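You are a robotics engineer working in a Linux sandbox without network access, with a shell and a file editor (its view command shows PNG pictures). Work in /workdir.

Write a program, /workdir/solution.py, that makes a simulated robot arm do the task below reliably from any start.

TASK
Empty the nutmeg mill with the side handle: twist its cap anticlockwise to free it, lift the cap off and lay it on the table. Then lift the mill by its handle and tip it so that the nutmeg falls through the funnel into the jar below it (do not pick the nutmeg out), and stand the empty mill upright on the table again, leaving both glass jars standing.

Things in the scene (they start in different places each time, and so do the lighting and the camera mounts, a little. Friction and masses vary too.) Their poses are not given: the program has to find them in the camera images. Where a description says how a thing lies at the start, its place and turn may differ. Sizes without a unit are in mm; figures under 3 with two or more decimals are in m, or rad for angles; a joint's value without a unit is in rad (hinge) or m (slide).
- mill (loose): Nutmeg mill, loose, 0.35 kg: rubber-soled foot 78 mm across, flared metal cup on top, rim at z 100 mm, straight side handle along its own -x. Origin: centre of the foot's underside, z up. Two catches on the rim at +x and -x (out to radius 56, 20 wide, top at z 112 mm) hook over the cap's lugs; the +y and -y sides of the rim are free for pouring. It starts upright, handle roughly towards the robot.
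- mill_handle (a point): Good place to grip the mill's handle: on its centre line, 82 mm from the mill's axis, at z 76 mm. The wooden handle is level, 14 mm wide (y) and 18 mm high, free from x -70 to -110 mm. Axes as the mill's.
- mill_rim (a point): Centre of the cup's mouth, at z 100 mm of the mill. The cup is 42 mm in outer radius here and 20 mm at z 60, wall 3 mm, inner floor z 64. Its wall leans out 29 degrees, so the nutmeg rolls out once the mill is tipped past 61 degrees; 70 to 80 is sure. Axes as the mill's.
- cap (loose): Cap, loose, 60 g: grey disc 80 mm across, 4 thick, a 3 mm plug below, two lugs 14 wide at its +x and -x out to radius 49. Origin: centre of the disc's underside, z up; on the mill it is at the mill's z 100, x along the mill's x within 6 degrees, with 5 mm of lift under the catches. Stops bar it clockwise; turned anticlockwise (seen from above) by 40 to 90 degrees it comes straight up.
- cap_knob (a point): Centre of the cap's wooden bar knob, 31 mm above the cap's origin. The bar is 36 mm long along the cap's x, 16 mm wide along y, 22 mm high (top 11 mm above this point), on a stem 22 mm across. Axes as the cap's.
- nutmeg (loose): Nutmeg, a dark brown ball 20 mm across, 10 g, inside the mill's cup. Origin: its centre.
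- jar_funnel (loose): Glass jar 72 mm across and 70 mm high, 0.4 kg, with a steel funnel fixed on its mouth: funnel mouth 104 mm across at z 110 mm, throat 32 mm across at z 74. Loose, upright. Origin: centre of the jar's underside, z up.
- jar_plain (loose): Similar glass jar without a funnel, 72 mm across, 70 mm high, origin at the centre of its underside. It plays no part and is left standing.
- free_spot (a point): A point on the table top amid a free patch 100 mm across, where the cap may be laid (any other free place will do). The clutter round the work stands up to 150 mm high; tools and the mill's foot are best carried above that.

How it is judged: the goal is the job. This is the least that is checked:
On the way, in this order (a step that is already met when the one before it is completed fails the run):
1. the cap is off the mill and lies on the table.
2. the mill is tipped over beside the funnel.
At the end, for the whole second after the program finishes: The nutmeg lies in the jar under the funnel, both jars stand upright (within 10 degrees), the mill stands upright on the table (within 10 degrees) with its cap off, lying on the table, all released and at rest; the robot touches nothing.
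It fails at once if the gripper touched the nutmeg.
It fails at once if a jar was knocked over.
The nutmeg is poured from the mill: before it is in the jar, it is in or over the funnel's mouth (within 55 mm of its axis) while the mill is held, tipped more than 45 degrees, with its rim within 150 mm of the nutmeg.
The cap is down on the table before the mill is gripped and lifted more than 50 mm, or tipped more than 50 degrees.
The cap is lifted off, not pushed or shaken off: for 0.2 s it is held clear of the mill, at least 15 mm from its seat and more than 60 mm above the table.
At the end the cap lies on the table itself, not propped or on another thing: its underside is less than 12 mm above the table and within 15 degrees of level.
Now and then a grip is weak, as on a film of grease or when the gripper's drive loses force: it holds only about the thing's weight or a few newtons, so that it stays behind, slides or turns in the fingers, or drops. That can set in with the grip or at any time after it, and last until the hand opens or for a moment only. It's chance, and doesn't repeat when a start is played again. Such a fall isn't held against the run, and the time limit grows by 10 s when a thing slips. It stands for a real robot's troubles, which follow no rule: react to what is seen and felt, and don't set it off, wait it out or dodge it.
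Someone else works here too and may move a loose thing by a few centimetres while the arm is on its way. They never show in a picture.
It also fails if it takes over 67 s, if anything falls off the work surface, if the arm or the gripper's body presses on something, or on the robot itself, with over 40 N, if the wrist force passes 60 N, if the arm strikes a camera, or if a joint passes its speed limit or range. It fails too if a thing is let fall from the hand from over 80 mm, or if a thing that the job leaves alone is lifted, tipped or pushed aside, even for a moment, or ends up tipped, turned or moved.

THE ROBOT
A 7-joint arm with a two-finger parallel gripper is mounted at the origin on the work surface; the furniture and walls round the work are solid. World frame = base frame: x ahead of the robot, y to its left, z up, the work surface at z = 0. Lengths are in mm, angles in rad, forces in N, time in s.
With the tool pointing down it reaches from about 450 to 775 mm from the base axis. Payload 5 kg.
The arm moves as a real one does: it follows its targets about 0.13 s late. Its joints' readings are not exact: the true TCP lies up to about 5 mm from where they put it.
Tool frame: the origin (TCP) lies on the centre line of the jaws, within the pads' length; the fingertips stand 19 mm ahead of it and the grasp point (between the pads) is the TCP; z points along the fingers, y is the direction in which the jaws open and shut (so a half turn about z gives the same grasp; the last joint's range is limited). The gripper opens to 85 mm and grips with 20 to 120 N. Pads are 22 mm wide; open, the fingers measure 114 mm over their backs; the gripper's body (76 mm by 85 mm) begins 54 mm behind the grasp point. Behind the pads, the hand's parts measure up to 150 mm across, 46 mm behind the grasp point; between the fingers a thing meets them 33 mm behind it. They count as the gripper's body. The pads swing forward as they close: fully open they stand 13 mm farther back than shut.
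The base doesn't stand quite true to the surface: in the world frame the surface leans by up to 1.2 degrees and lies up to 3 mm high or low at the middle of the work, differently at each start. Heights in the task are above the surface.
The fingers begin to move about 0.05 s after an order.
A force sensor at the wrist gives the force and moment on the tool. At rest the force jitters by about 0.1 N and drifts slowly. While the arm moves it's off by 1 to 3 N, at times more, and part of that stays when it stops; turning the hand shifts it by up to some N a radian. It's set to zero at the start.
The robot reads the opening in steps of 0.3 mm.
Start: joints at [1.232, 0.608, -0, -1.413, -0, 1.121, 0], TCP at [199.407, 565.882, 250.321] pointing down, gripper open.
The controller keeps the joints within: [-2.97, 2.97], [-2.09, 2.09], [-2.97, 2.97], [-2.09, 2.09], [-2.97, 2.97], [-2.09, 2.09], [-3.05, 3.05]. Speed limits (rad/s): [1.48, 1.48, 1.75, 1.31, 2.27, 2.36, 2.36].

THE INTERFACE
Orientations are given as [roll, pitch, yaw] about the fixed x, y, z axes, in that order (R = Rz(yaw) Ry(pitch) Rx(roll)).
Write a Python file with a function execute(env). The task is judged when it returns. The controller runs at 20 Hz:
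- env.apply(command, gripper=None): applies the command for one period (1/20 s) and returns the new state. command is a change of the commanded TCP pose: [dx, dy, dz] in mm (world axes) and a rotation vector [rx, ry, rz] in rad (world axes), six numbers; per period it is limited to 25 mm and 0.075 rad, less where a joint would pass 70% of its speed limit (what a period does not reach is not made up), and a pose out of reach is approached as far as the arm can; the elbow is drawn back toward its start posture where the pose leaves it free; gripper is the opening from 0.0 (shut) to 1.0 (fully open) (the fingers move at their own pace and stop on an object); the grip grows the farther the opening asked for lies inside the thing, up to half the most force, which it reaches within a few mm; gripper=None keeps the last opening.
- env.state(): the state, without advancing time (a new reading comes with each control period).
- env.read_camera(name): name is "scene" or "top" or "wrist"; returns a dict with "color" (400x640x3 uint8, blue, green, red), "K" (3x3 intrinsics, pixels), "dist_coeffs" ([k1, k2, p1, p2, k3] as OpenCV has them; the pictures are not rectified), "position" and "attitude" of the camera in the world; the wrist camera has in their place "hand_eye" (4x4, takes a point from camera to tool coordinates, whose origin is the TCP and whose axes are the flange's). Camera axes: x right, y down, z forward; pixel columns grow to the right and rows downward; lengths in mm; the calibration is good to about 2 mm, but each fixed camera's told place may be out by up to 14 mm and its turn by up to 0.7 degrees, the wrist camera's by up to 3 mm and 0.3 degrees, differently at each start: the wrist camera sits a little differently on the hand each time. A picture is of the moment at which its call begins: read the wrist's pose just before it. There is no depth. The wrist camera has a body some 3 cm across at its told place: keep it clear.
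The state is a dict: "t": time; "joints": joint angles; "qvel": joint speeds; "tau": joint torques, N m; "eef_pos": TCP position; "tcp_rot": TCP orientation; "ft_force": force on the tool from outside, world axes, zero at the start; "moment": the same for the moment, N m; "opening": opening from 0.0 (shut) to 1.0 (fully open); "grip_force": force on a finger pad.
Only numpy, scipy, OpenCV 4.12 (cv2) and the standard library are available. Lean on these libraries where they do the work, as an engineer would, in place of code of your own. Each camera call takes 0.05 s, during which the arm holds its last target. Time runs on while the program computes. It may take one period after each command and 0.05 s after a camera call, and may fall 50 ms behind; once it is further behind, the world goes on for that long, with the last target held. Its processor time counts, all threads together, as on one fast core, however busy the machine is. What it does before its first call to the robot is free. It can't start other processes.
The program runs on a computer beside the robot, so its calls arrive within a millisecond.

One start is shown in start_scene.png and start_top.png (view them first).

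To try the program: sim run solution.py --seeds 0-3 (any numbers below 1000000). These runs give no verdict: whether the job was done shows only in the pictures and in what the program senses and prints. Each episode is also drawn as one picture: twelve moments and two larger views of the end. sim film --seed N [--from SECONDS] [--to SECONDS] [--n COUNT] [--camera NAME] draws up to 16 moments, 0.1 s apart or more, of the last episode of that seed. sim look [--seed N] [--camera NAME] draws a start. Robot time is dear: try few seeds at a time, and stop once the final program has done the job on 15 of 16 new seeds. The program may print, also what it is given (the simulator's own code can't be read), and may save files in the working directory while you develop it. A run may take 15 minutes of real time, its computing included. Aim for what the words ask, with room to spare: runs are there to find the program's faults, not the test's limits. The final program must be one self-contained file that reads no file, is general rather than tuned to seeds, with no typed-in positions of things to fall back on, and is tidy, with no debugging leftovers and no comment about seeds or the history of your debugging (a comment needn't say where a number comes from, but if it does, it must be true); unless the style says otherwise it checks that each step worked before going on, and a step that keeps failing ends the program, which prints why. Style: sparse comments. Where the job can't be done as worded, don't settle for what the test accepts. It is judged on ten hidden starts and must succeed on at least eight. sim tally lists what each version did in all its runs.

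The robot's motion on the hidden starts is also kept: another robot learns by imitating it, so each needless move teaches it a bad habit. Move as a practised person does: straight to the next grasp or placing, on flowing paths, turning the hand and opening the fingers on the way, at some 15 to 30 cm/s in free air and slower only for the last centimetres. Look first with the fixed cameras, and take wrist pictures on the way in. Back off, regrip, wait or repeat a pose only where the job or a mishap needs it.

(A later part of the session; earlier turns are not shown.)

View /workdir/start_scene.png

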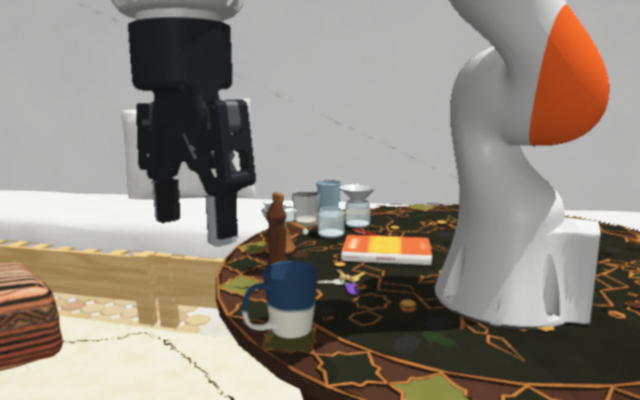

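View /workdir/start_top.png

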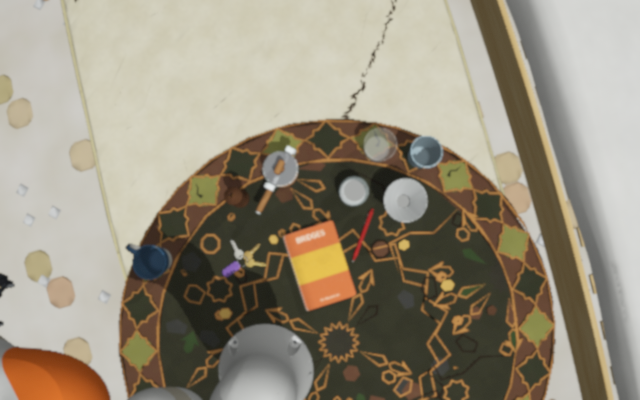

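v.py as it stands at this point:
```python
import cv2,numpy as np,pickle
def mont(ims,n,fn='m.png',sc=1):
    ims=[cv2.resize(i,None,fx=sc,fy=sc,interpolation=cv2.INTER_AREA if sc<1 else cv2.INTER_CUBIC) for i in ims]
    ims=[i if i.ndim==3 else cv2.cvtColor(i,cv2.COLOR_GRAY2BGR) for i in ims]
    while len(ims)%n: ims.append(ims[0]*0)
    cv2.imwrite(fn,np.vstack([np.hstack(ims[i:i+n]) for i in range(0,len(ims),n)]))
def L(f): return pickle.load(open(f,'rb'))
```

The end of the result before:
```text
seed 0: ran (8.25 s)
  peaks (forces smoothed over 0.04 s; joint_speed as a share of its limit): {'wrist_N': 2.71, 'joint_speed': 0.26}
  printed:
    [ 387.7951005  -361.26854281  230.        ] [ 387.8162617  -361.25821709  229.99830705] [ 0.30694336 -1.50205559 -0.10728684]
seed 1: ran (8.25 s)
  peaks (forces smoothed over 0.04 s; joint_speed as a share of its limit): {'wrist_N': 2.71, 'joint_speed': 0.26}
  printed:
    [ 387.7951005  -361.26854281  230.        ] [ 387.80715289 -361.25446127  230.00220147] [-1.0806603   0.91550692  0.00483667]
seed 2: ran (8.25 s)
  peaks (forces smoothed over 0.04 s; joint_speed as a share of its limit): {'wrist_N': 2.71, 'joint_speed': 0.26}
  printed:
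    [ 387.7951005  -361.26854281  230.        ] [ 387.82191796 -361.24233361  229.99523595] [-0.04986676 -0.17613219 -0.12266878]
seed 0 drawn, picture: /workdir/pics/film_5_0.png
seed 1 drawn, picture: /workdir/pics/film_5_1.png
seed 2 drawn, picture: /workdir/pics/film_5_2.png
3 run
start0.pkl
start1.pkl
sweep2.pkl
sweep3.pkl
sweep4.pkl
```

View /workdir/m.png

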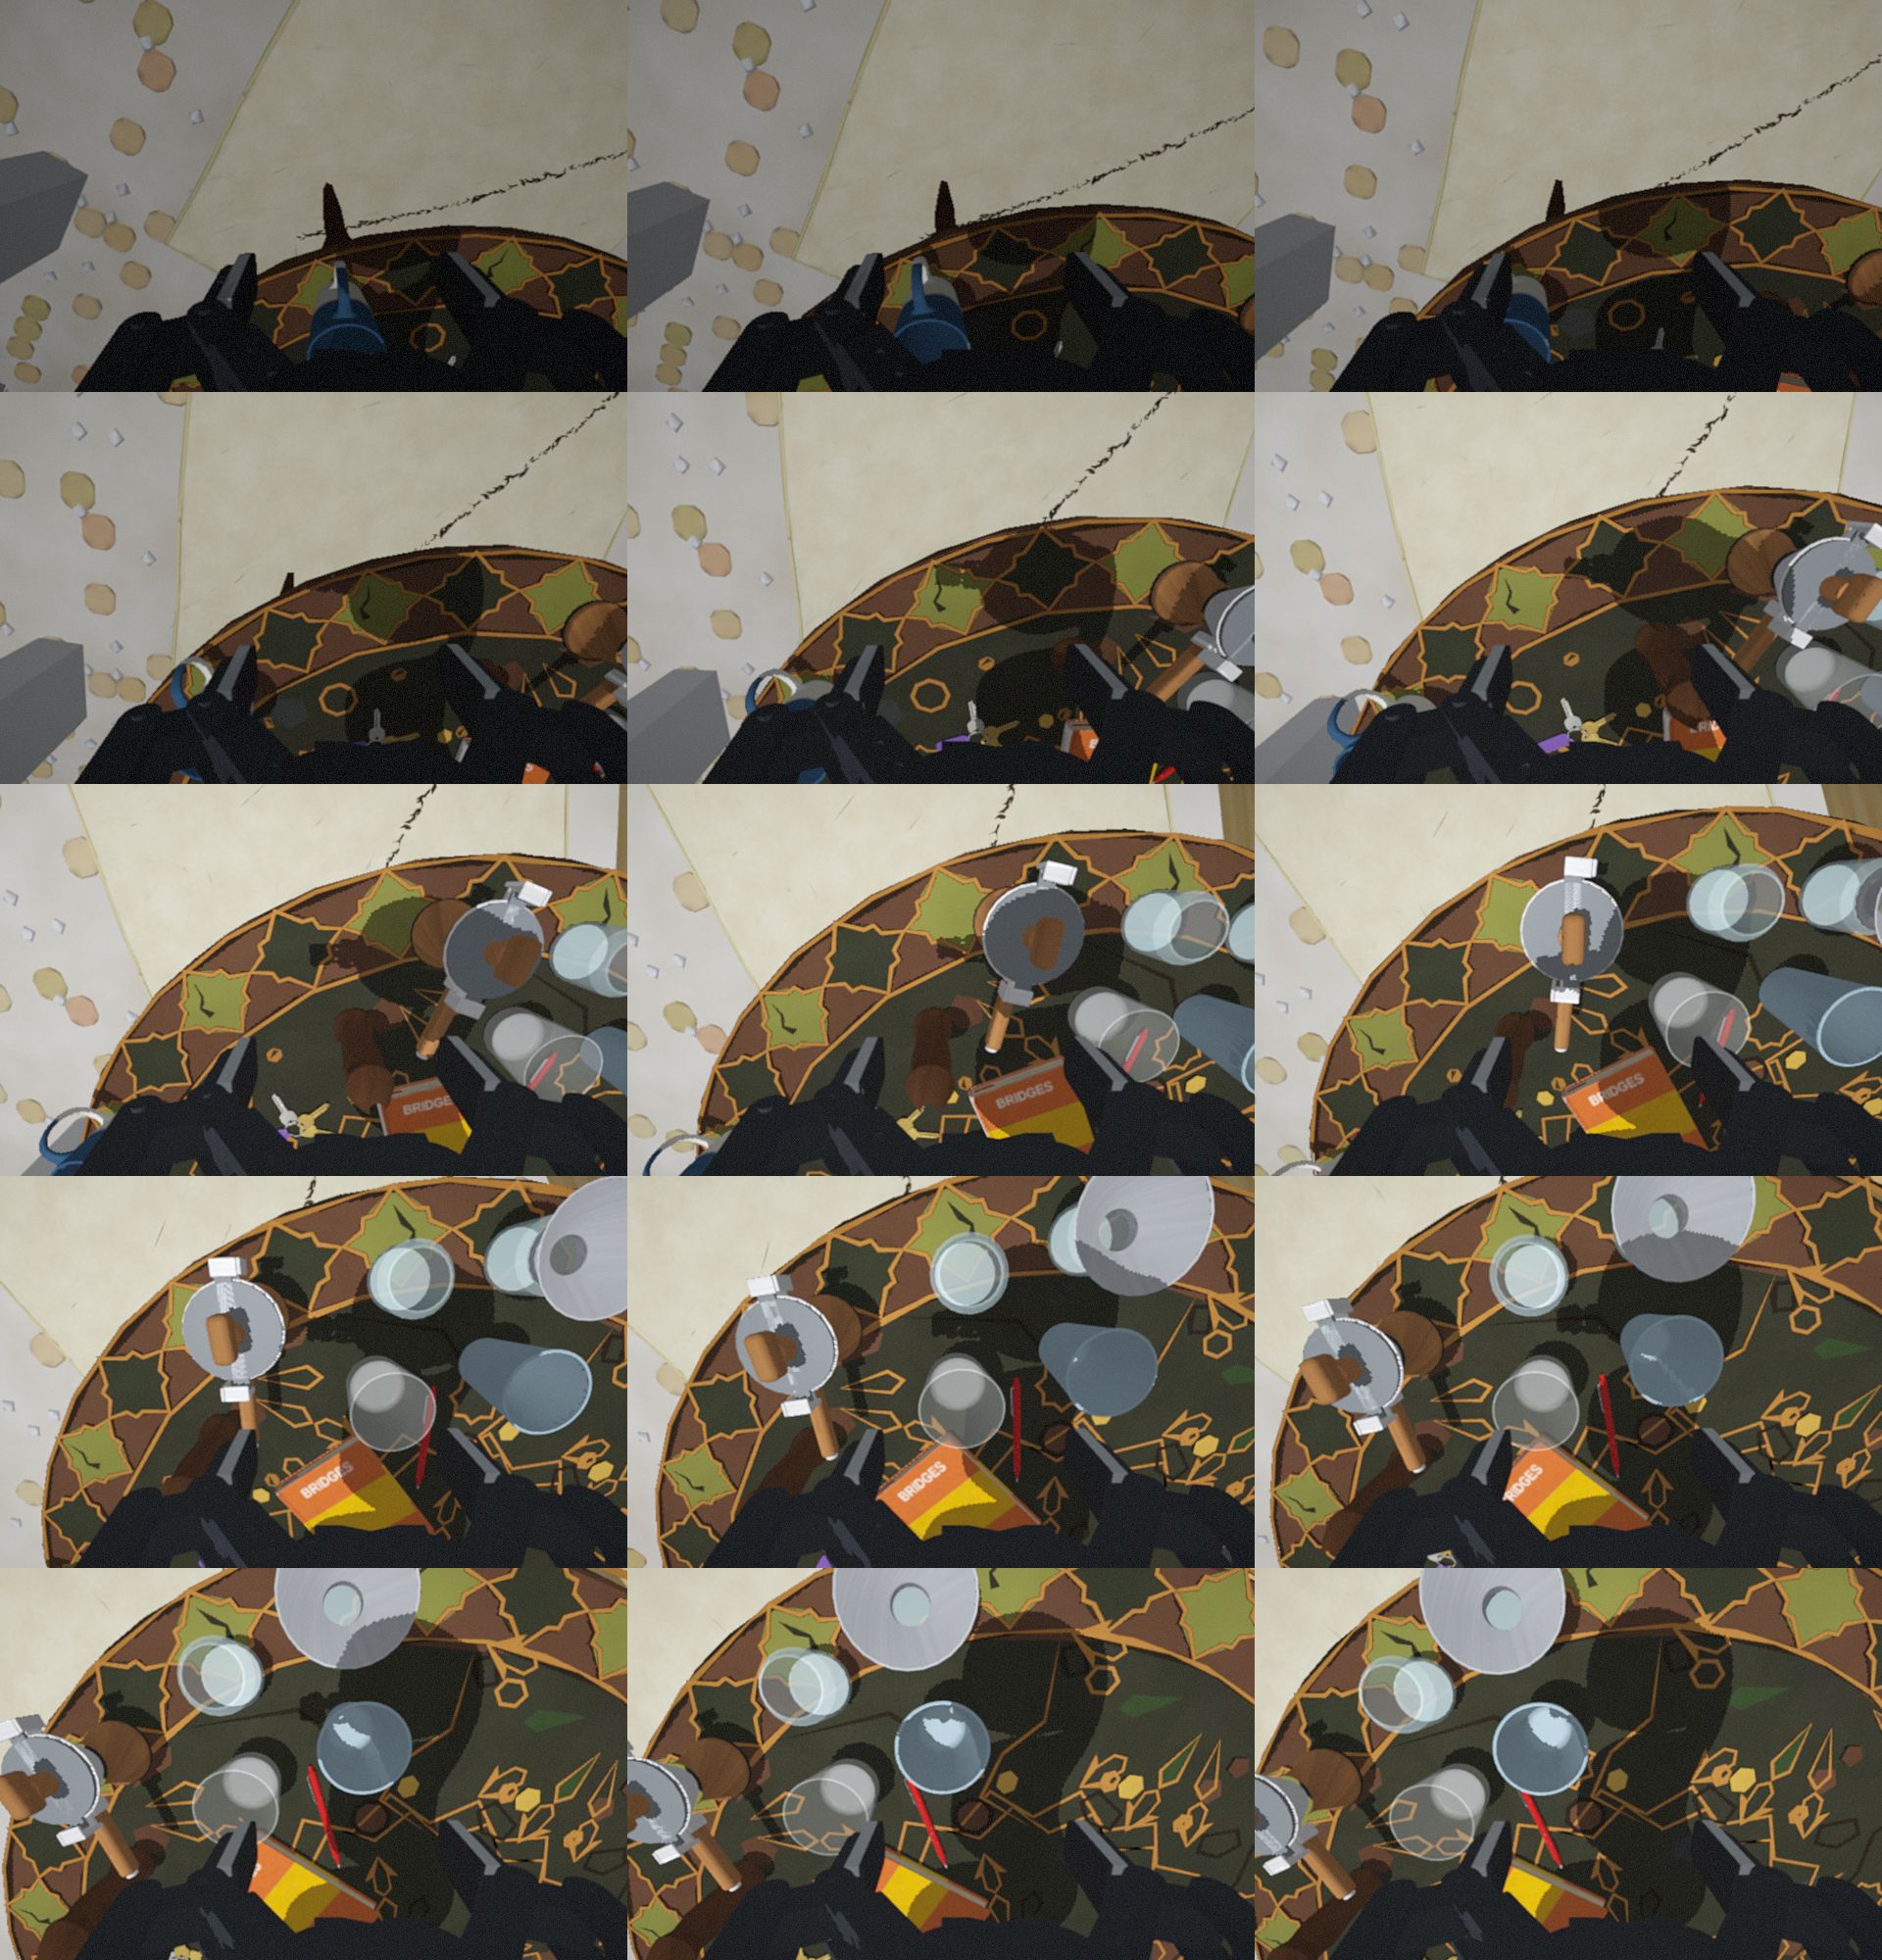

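```bash
cd /workdir; cat >> v.py <<'E'
from scipy.spatial.transform import Rotation as Ro
def pose(c,s=None):
    if 'hand_eye' in c:
        R=Ro.from_euler('xyz',s['tcp_rot']).as_matrix(); H=c['hand_eye']
        return R@H[:3,:3], R@H[:3,3]+s['eef_pos']
    return Ro.from_euler('xyz',c['attitude']).as_matrix(), c['position']
def proj(c,P,s=None):
    R,t=pose(c,s); q=(P-t)@R; x=q[...,:2]/q[...,2:]; r2=(x*x).sum(-1,keepdims=True)
    return x*(1+c['dist_coeffs'][0]*r2)*c['K'][0,0]+c['K'][:2,2]
def rect(c,z,s=None,grid=True):
    X,Y=np.meshgrid(np.arange(750,150,-1.),np.arange(450,-550,-1.),indexing='ij')
    uv=proj(c,np.dstack([X,Y,X*0+z]),s).astype(np.float32)
    im=cv2.remap(c['color'],uv,None,cv2.INTER_CUBIC)
    if grid:
        for x in range(200,750,100): cv2.line(im,(0,750-x),(1000,750-x),(0,255,0),1); cv2.putText(im,str(x),(0,750-x),0,.5,(0,0,255),1)
        for y in range(-500,450,100): cv2.line(im,(450-y,0),(450-y,600),(0,255,0),1); cv2.putText(im,str(y),(450-y,15),0,.5,(0,0,255),1)
        cv2.circle(im,(450,750),450,(255,255,0),1)
    return im
E
python3 -c "
from v import *
Ds=[L(f'd/sweep{i}.pkl') for i in (2,3,4)]
mont([rect(D['top'],z) for D in Ds for z in (0,105)],2)
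mont([Ds[k]['w'][i][1]['color'][40:340,150:600] for k in range(3) for i in (10,11,12)],3,'m2.png',1.45)
"; for s in $(seq 6 35); do sim look --seed $s --camera top; done | tail -1
python3 -c "
from v import *
mont([cv2.imread(f'pics/look_{i}.png')[100:330,120:540] for i in range(9,39)],5,'m3.png')"
```

View /workdir/m.png

View /workdir/m2.png

View /workdir/m3.png

```text
picture: /workdir/pics/look_38.png
```

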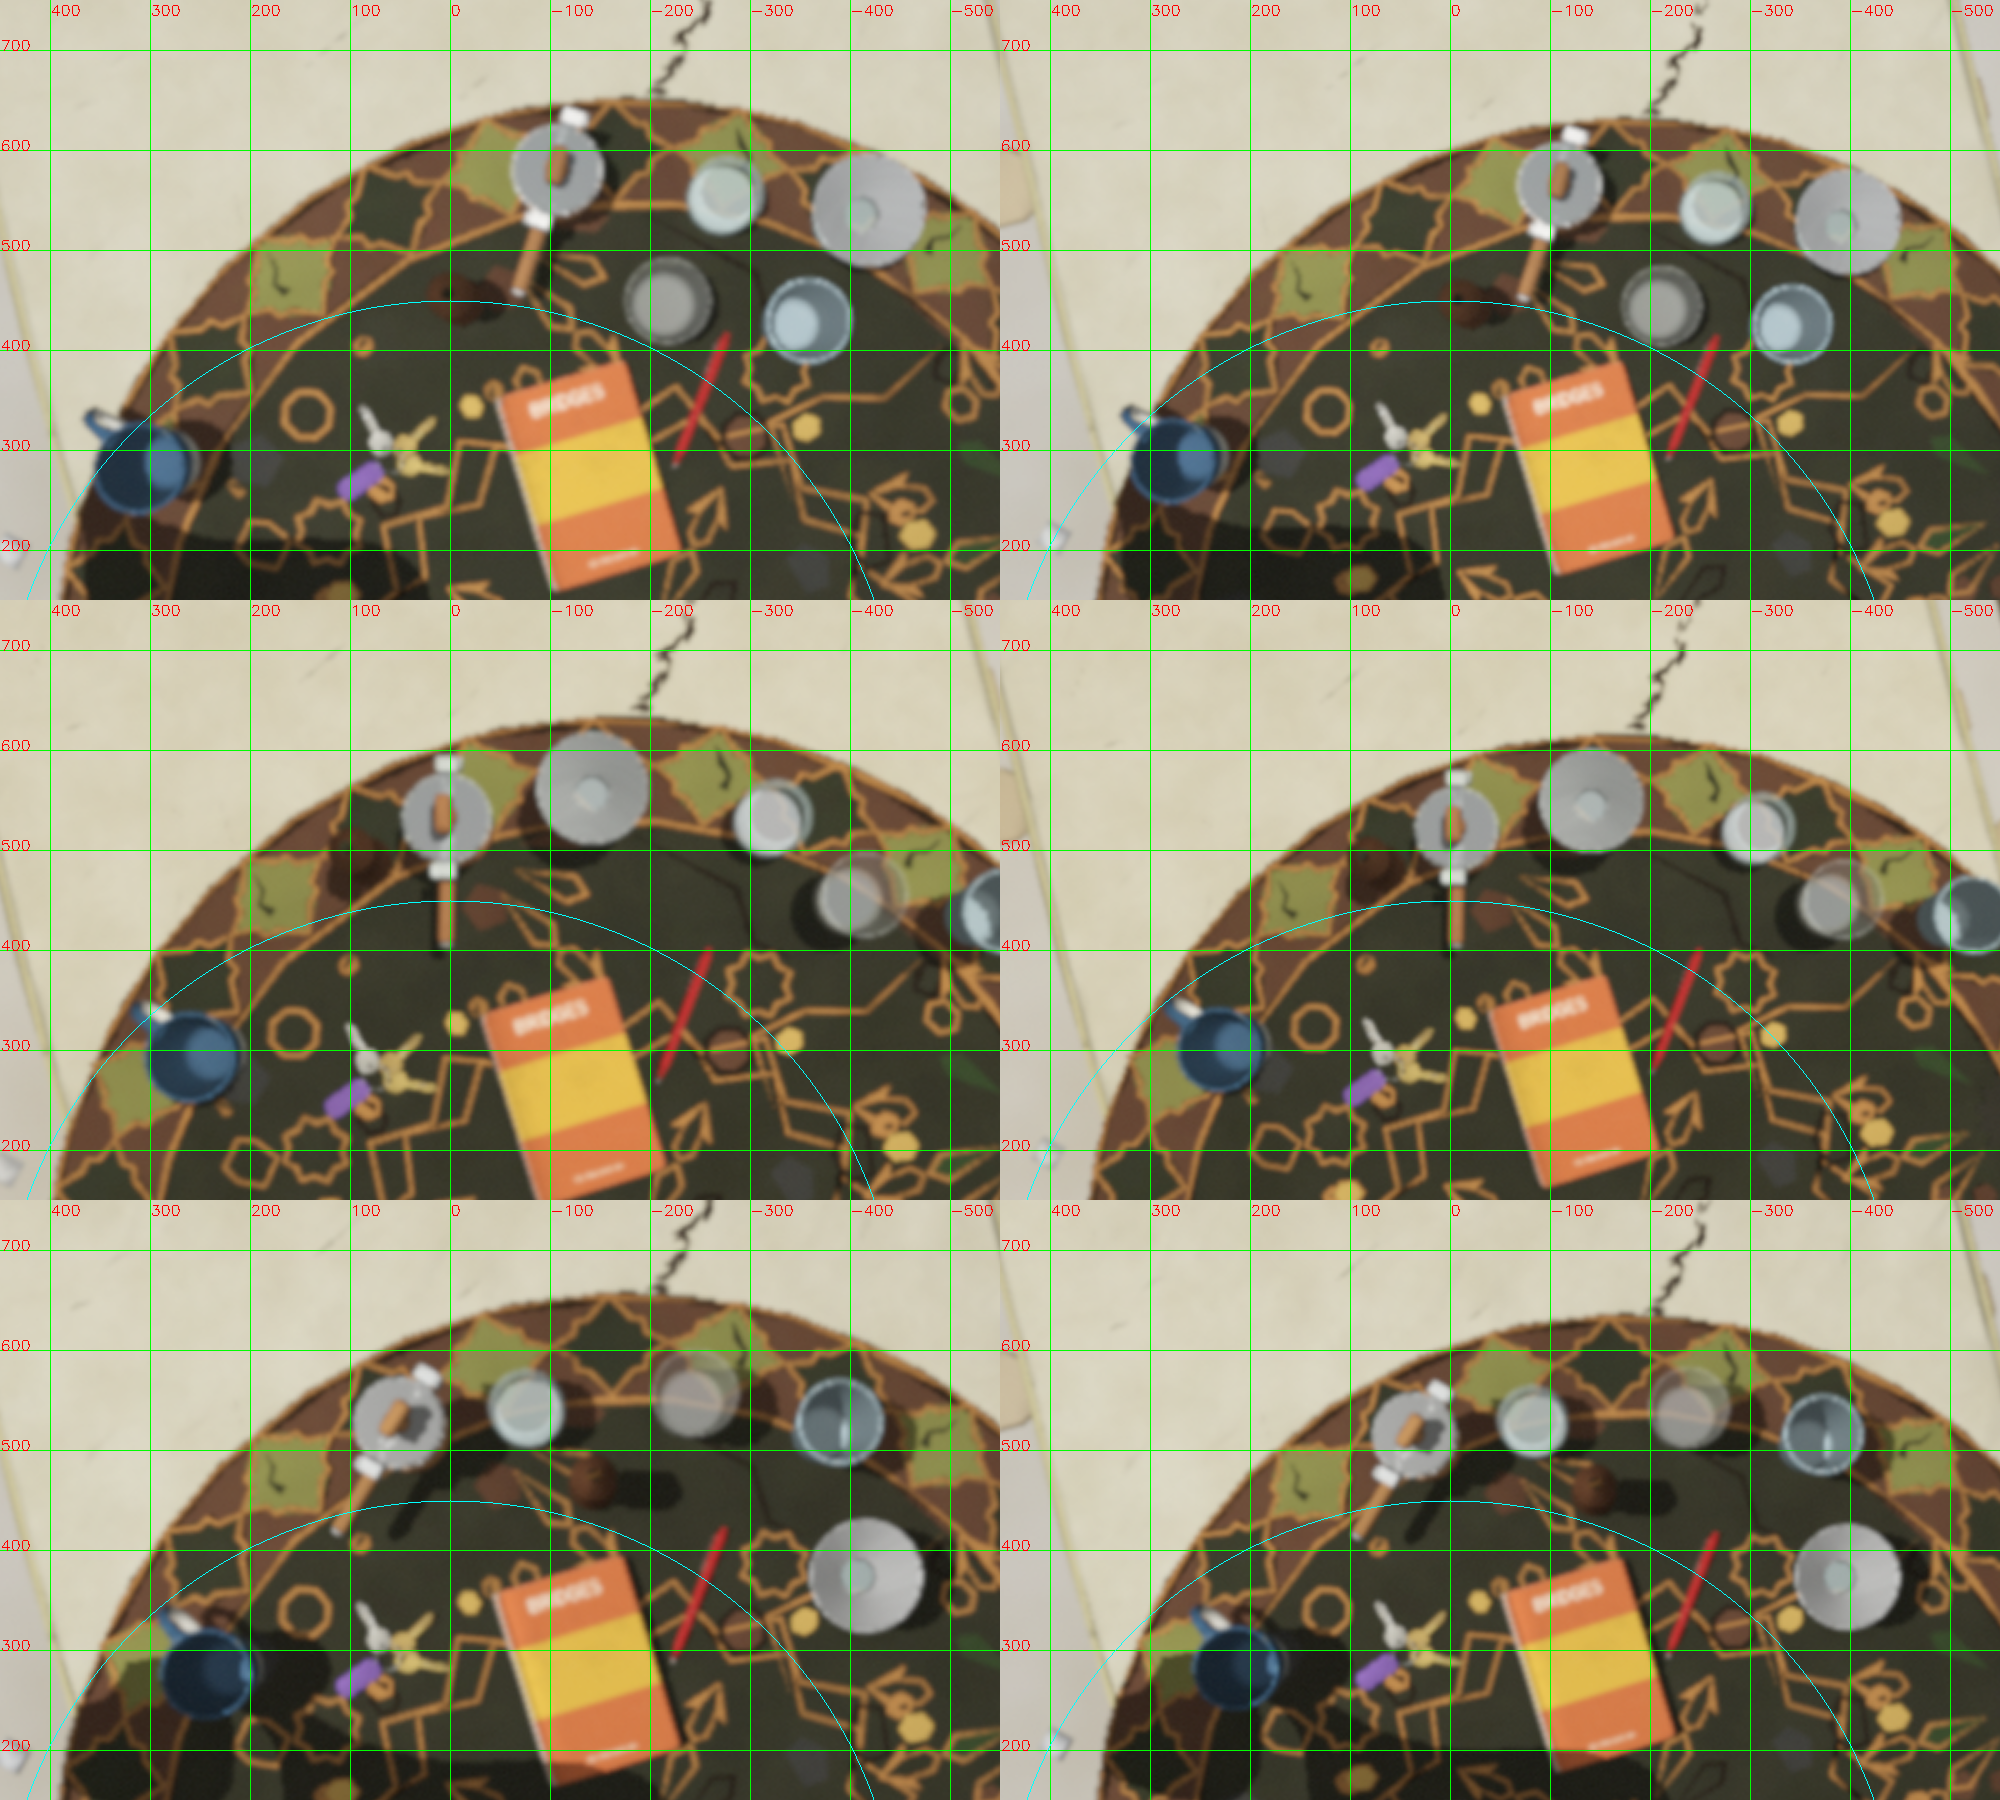

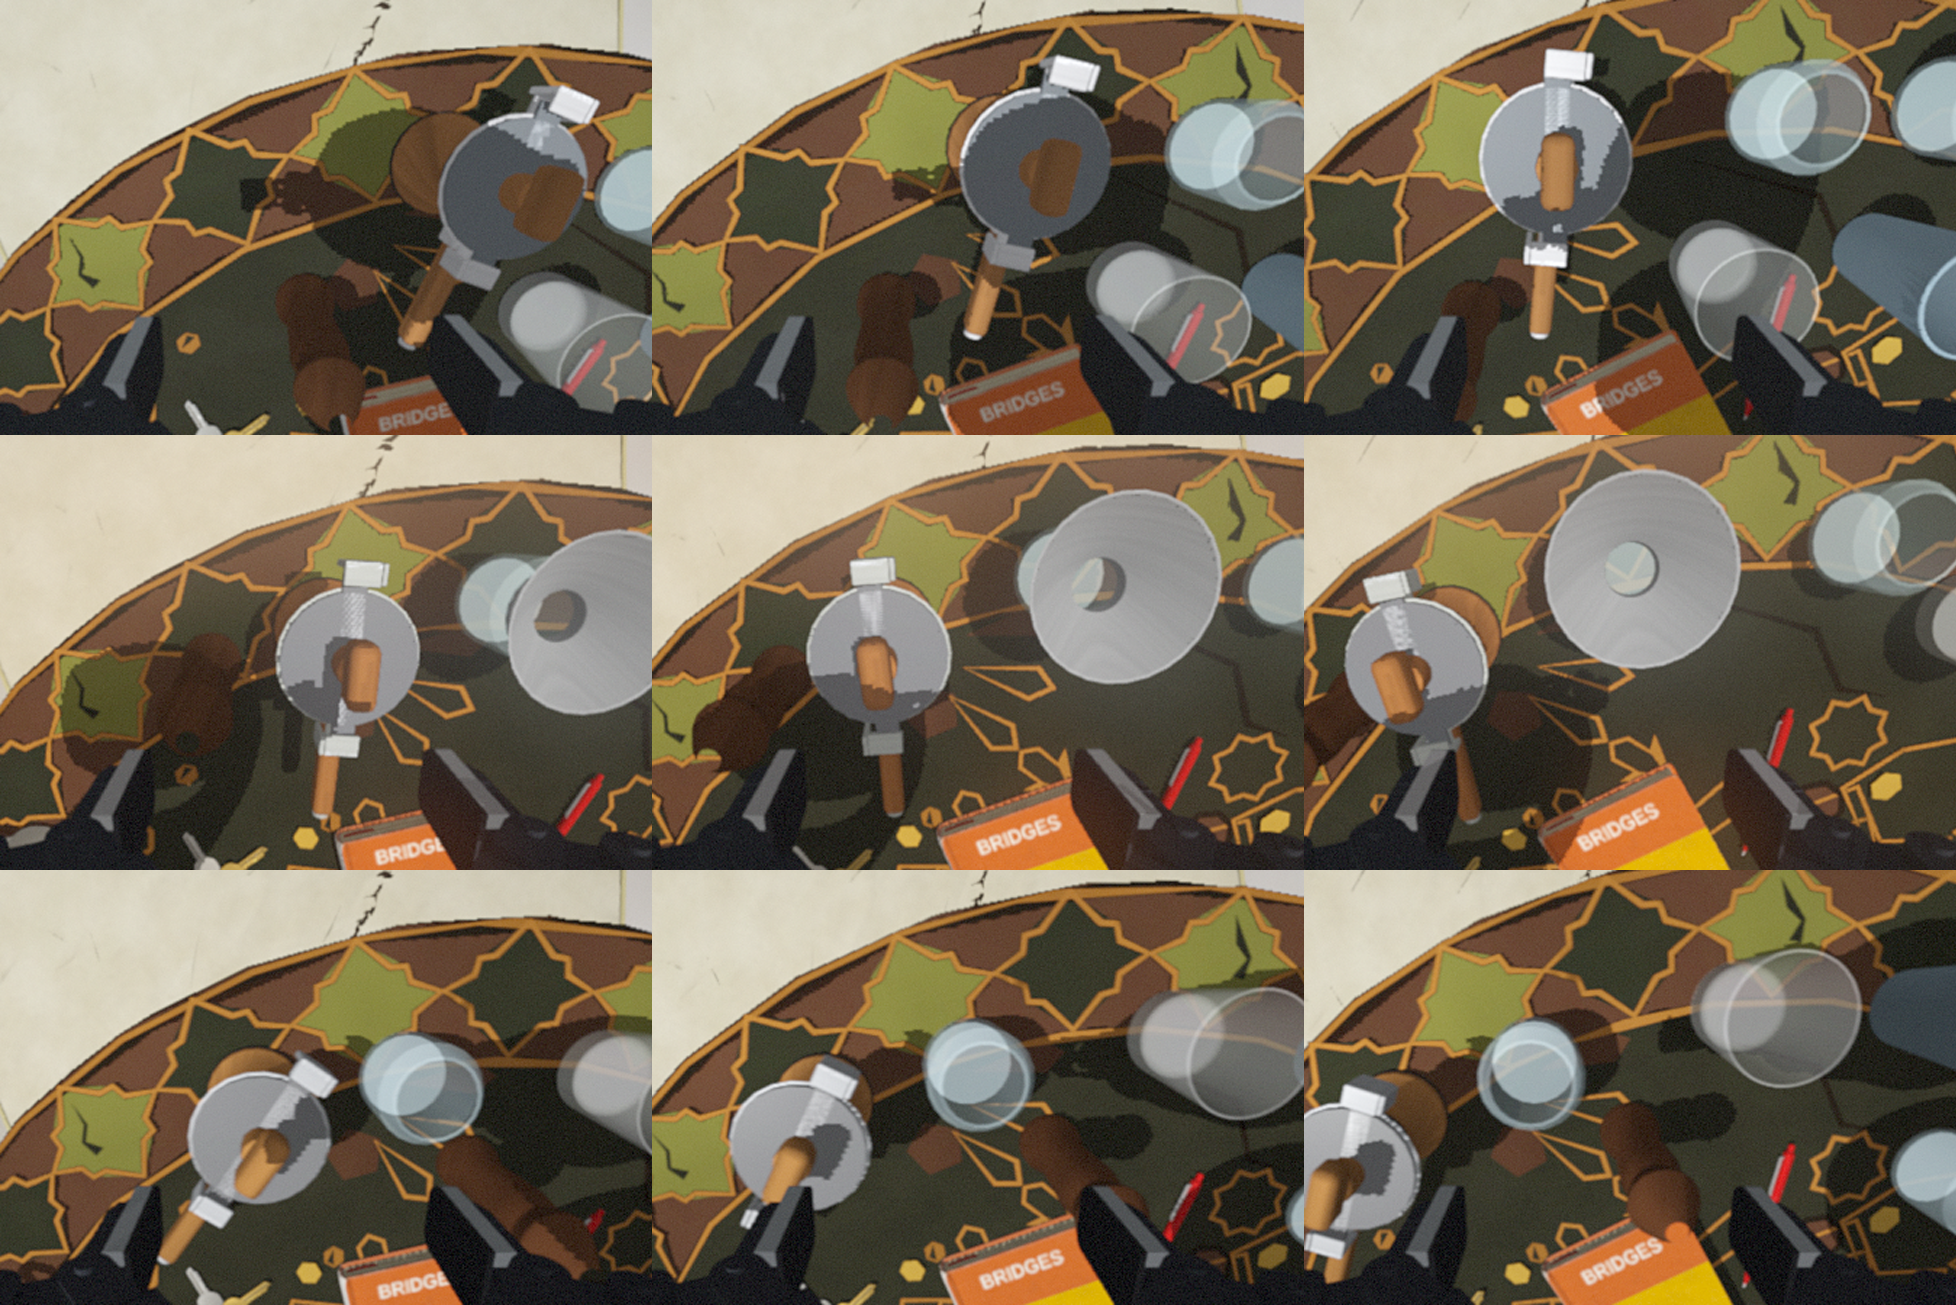

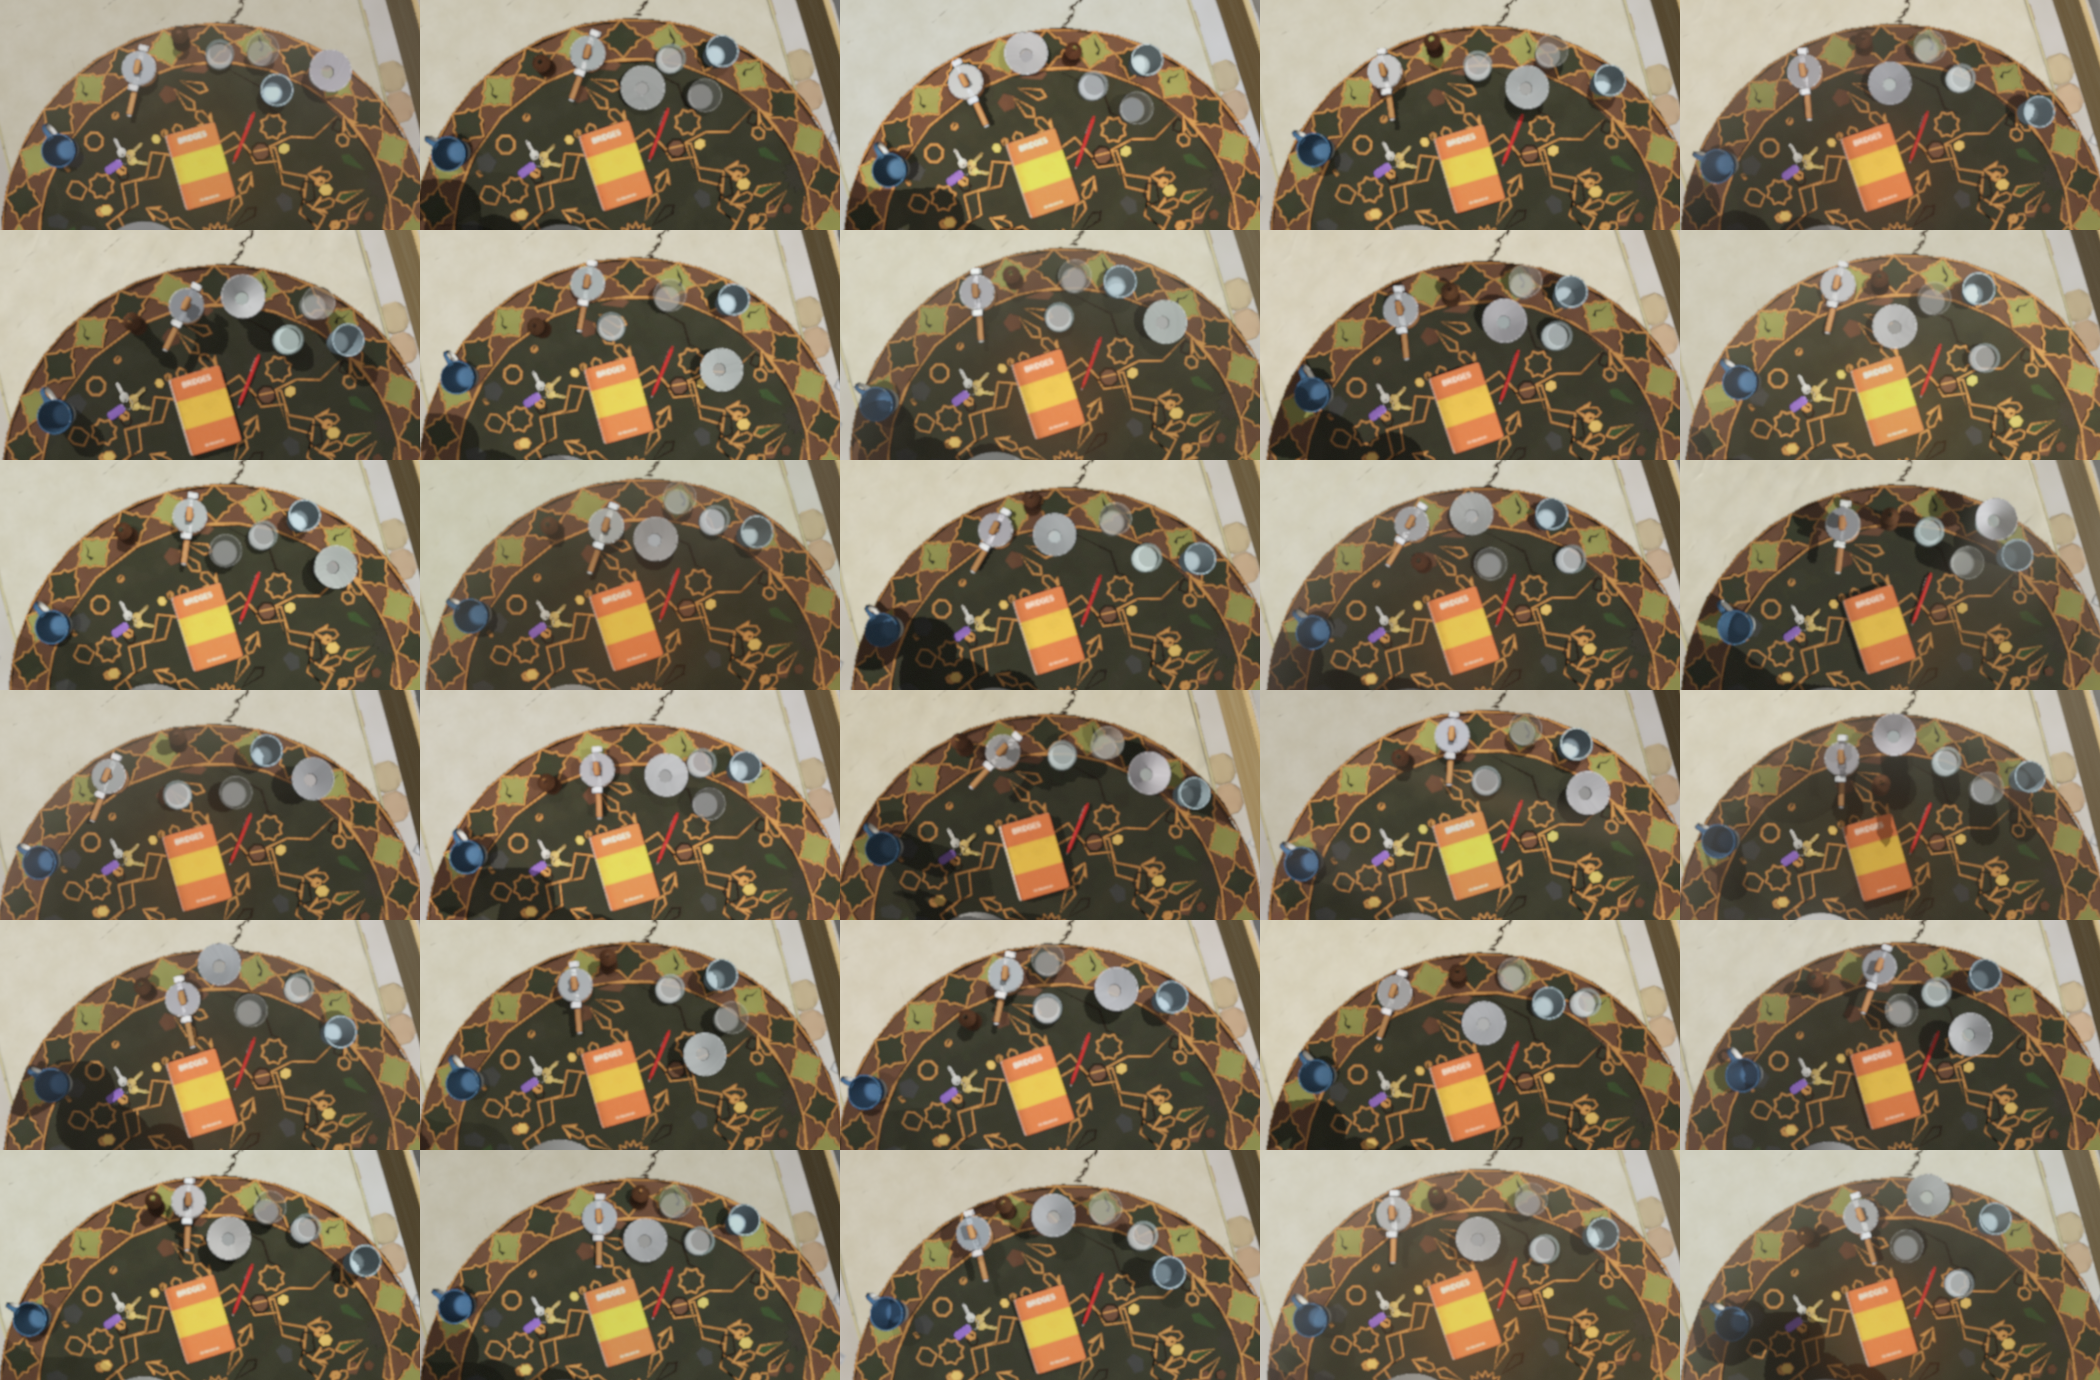

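```bash
cd /workdir; python3 -c "
from v import *
Ds=[L(f'd/sweep{i}.pkl') for i in (2,3,4)]
out=[]
for D,i in ((Ds[0],11),(Ds[1],11),(Ds[2],12)):
  for im in (D['top']['color'][60:260,160:480].repeat(2,0).repeat(2,1),D['w'][i][1]['color']):
    f=cv2.GaussianBlur(im,(0,0),1).astype(np.float32)+8
    l=np.log(f)
    out+=[im,np.clip(128+400*(l[...,0]-l[...,2]*.5-l[...,1]*.5+.15),0,255).astype(np.uint8),np.clip(300*(l[...,2]-l[...,1]),0,255).astype(np.uint8)]
mont(out,3,sc=.9)
mont([np.clip(D['w'][0][1]['color'][230:350,180:540]*2.,0,255).astype(np.uint8) for D in Ds]+[D['scene']['color'][140:260,150:510] for D in Ds],2,'m2.png',2.6)
"
```

View /workdir/m.png

View /workdir/m2.png

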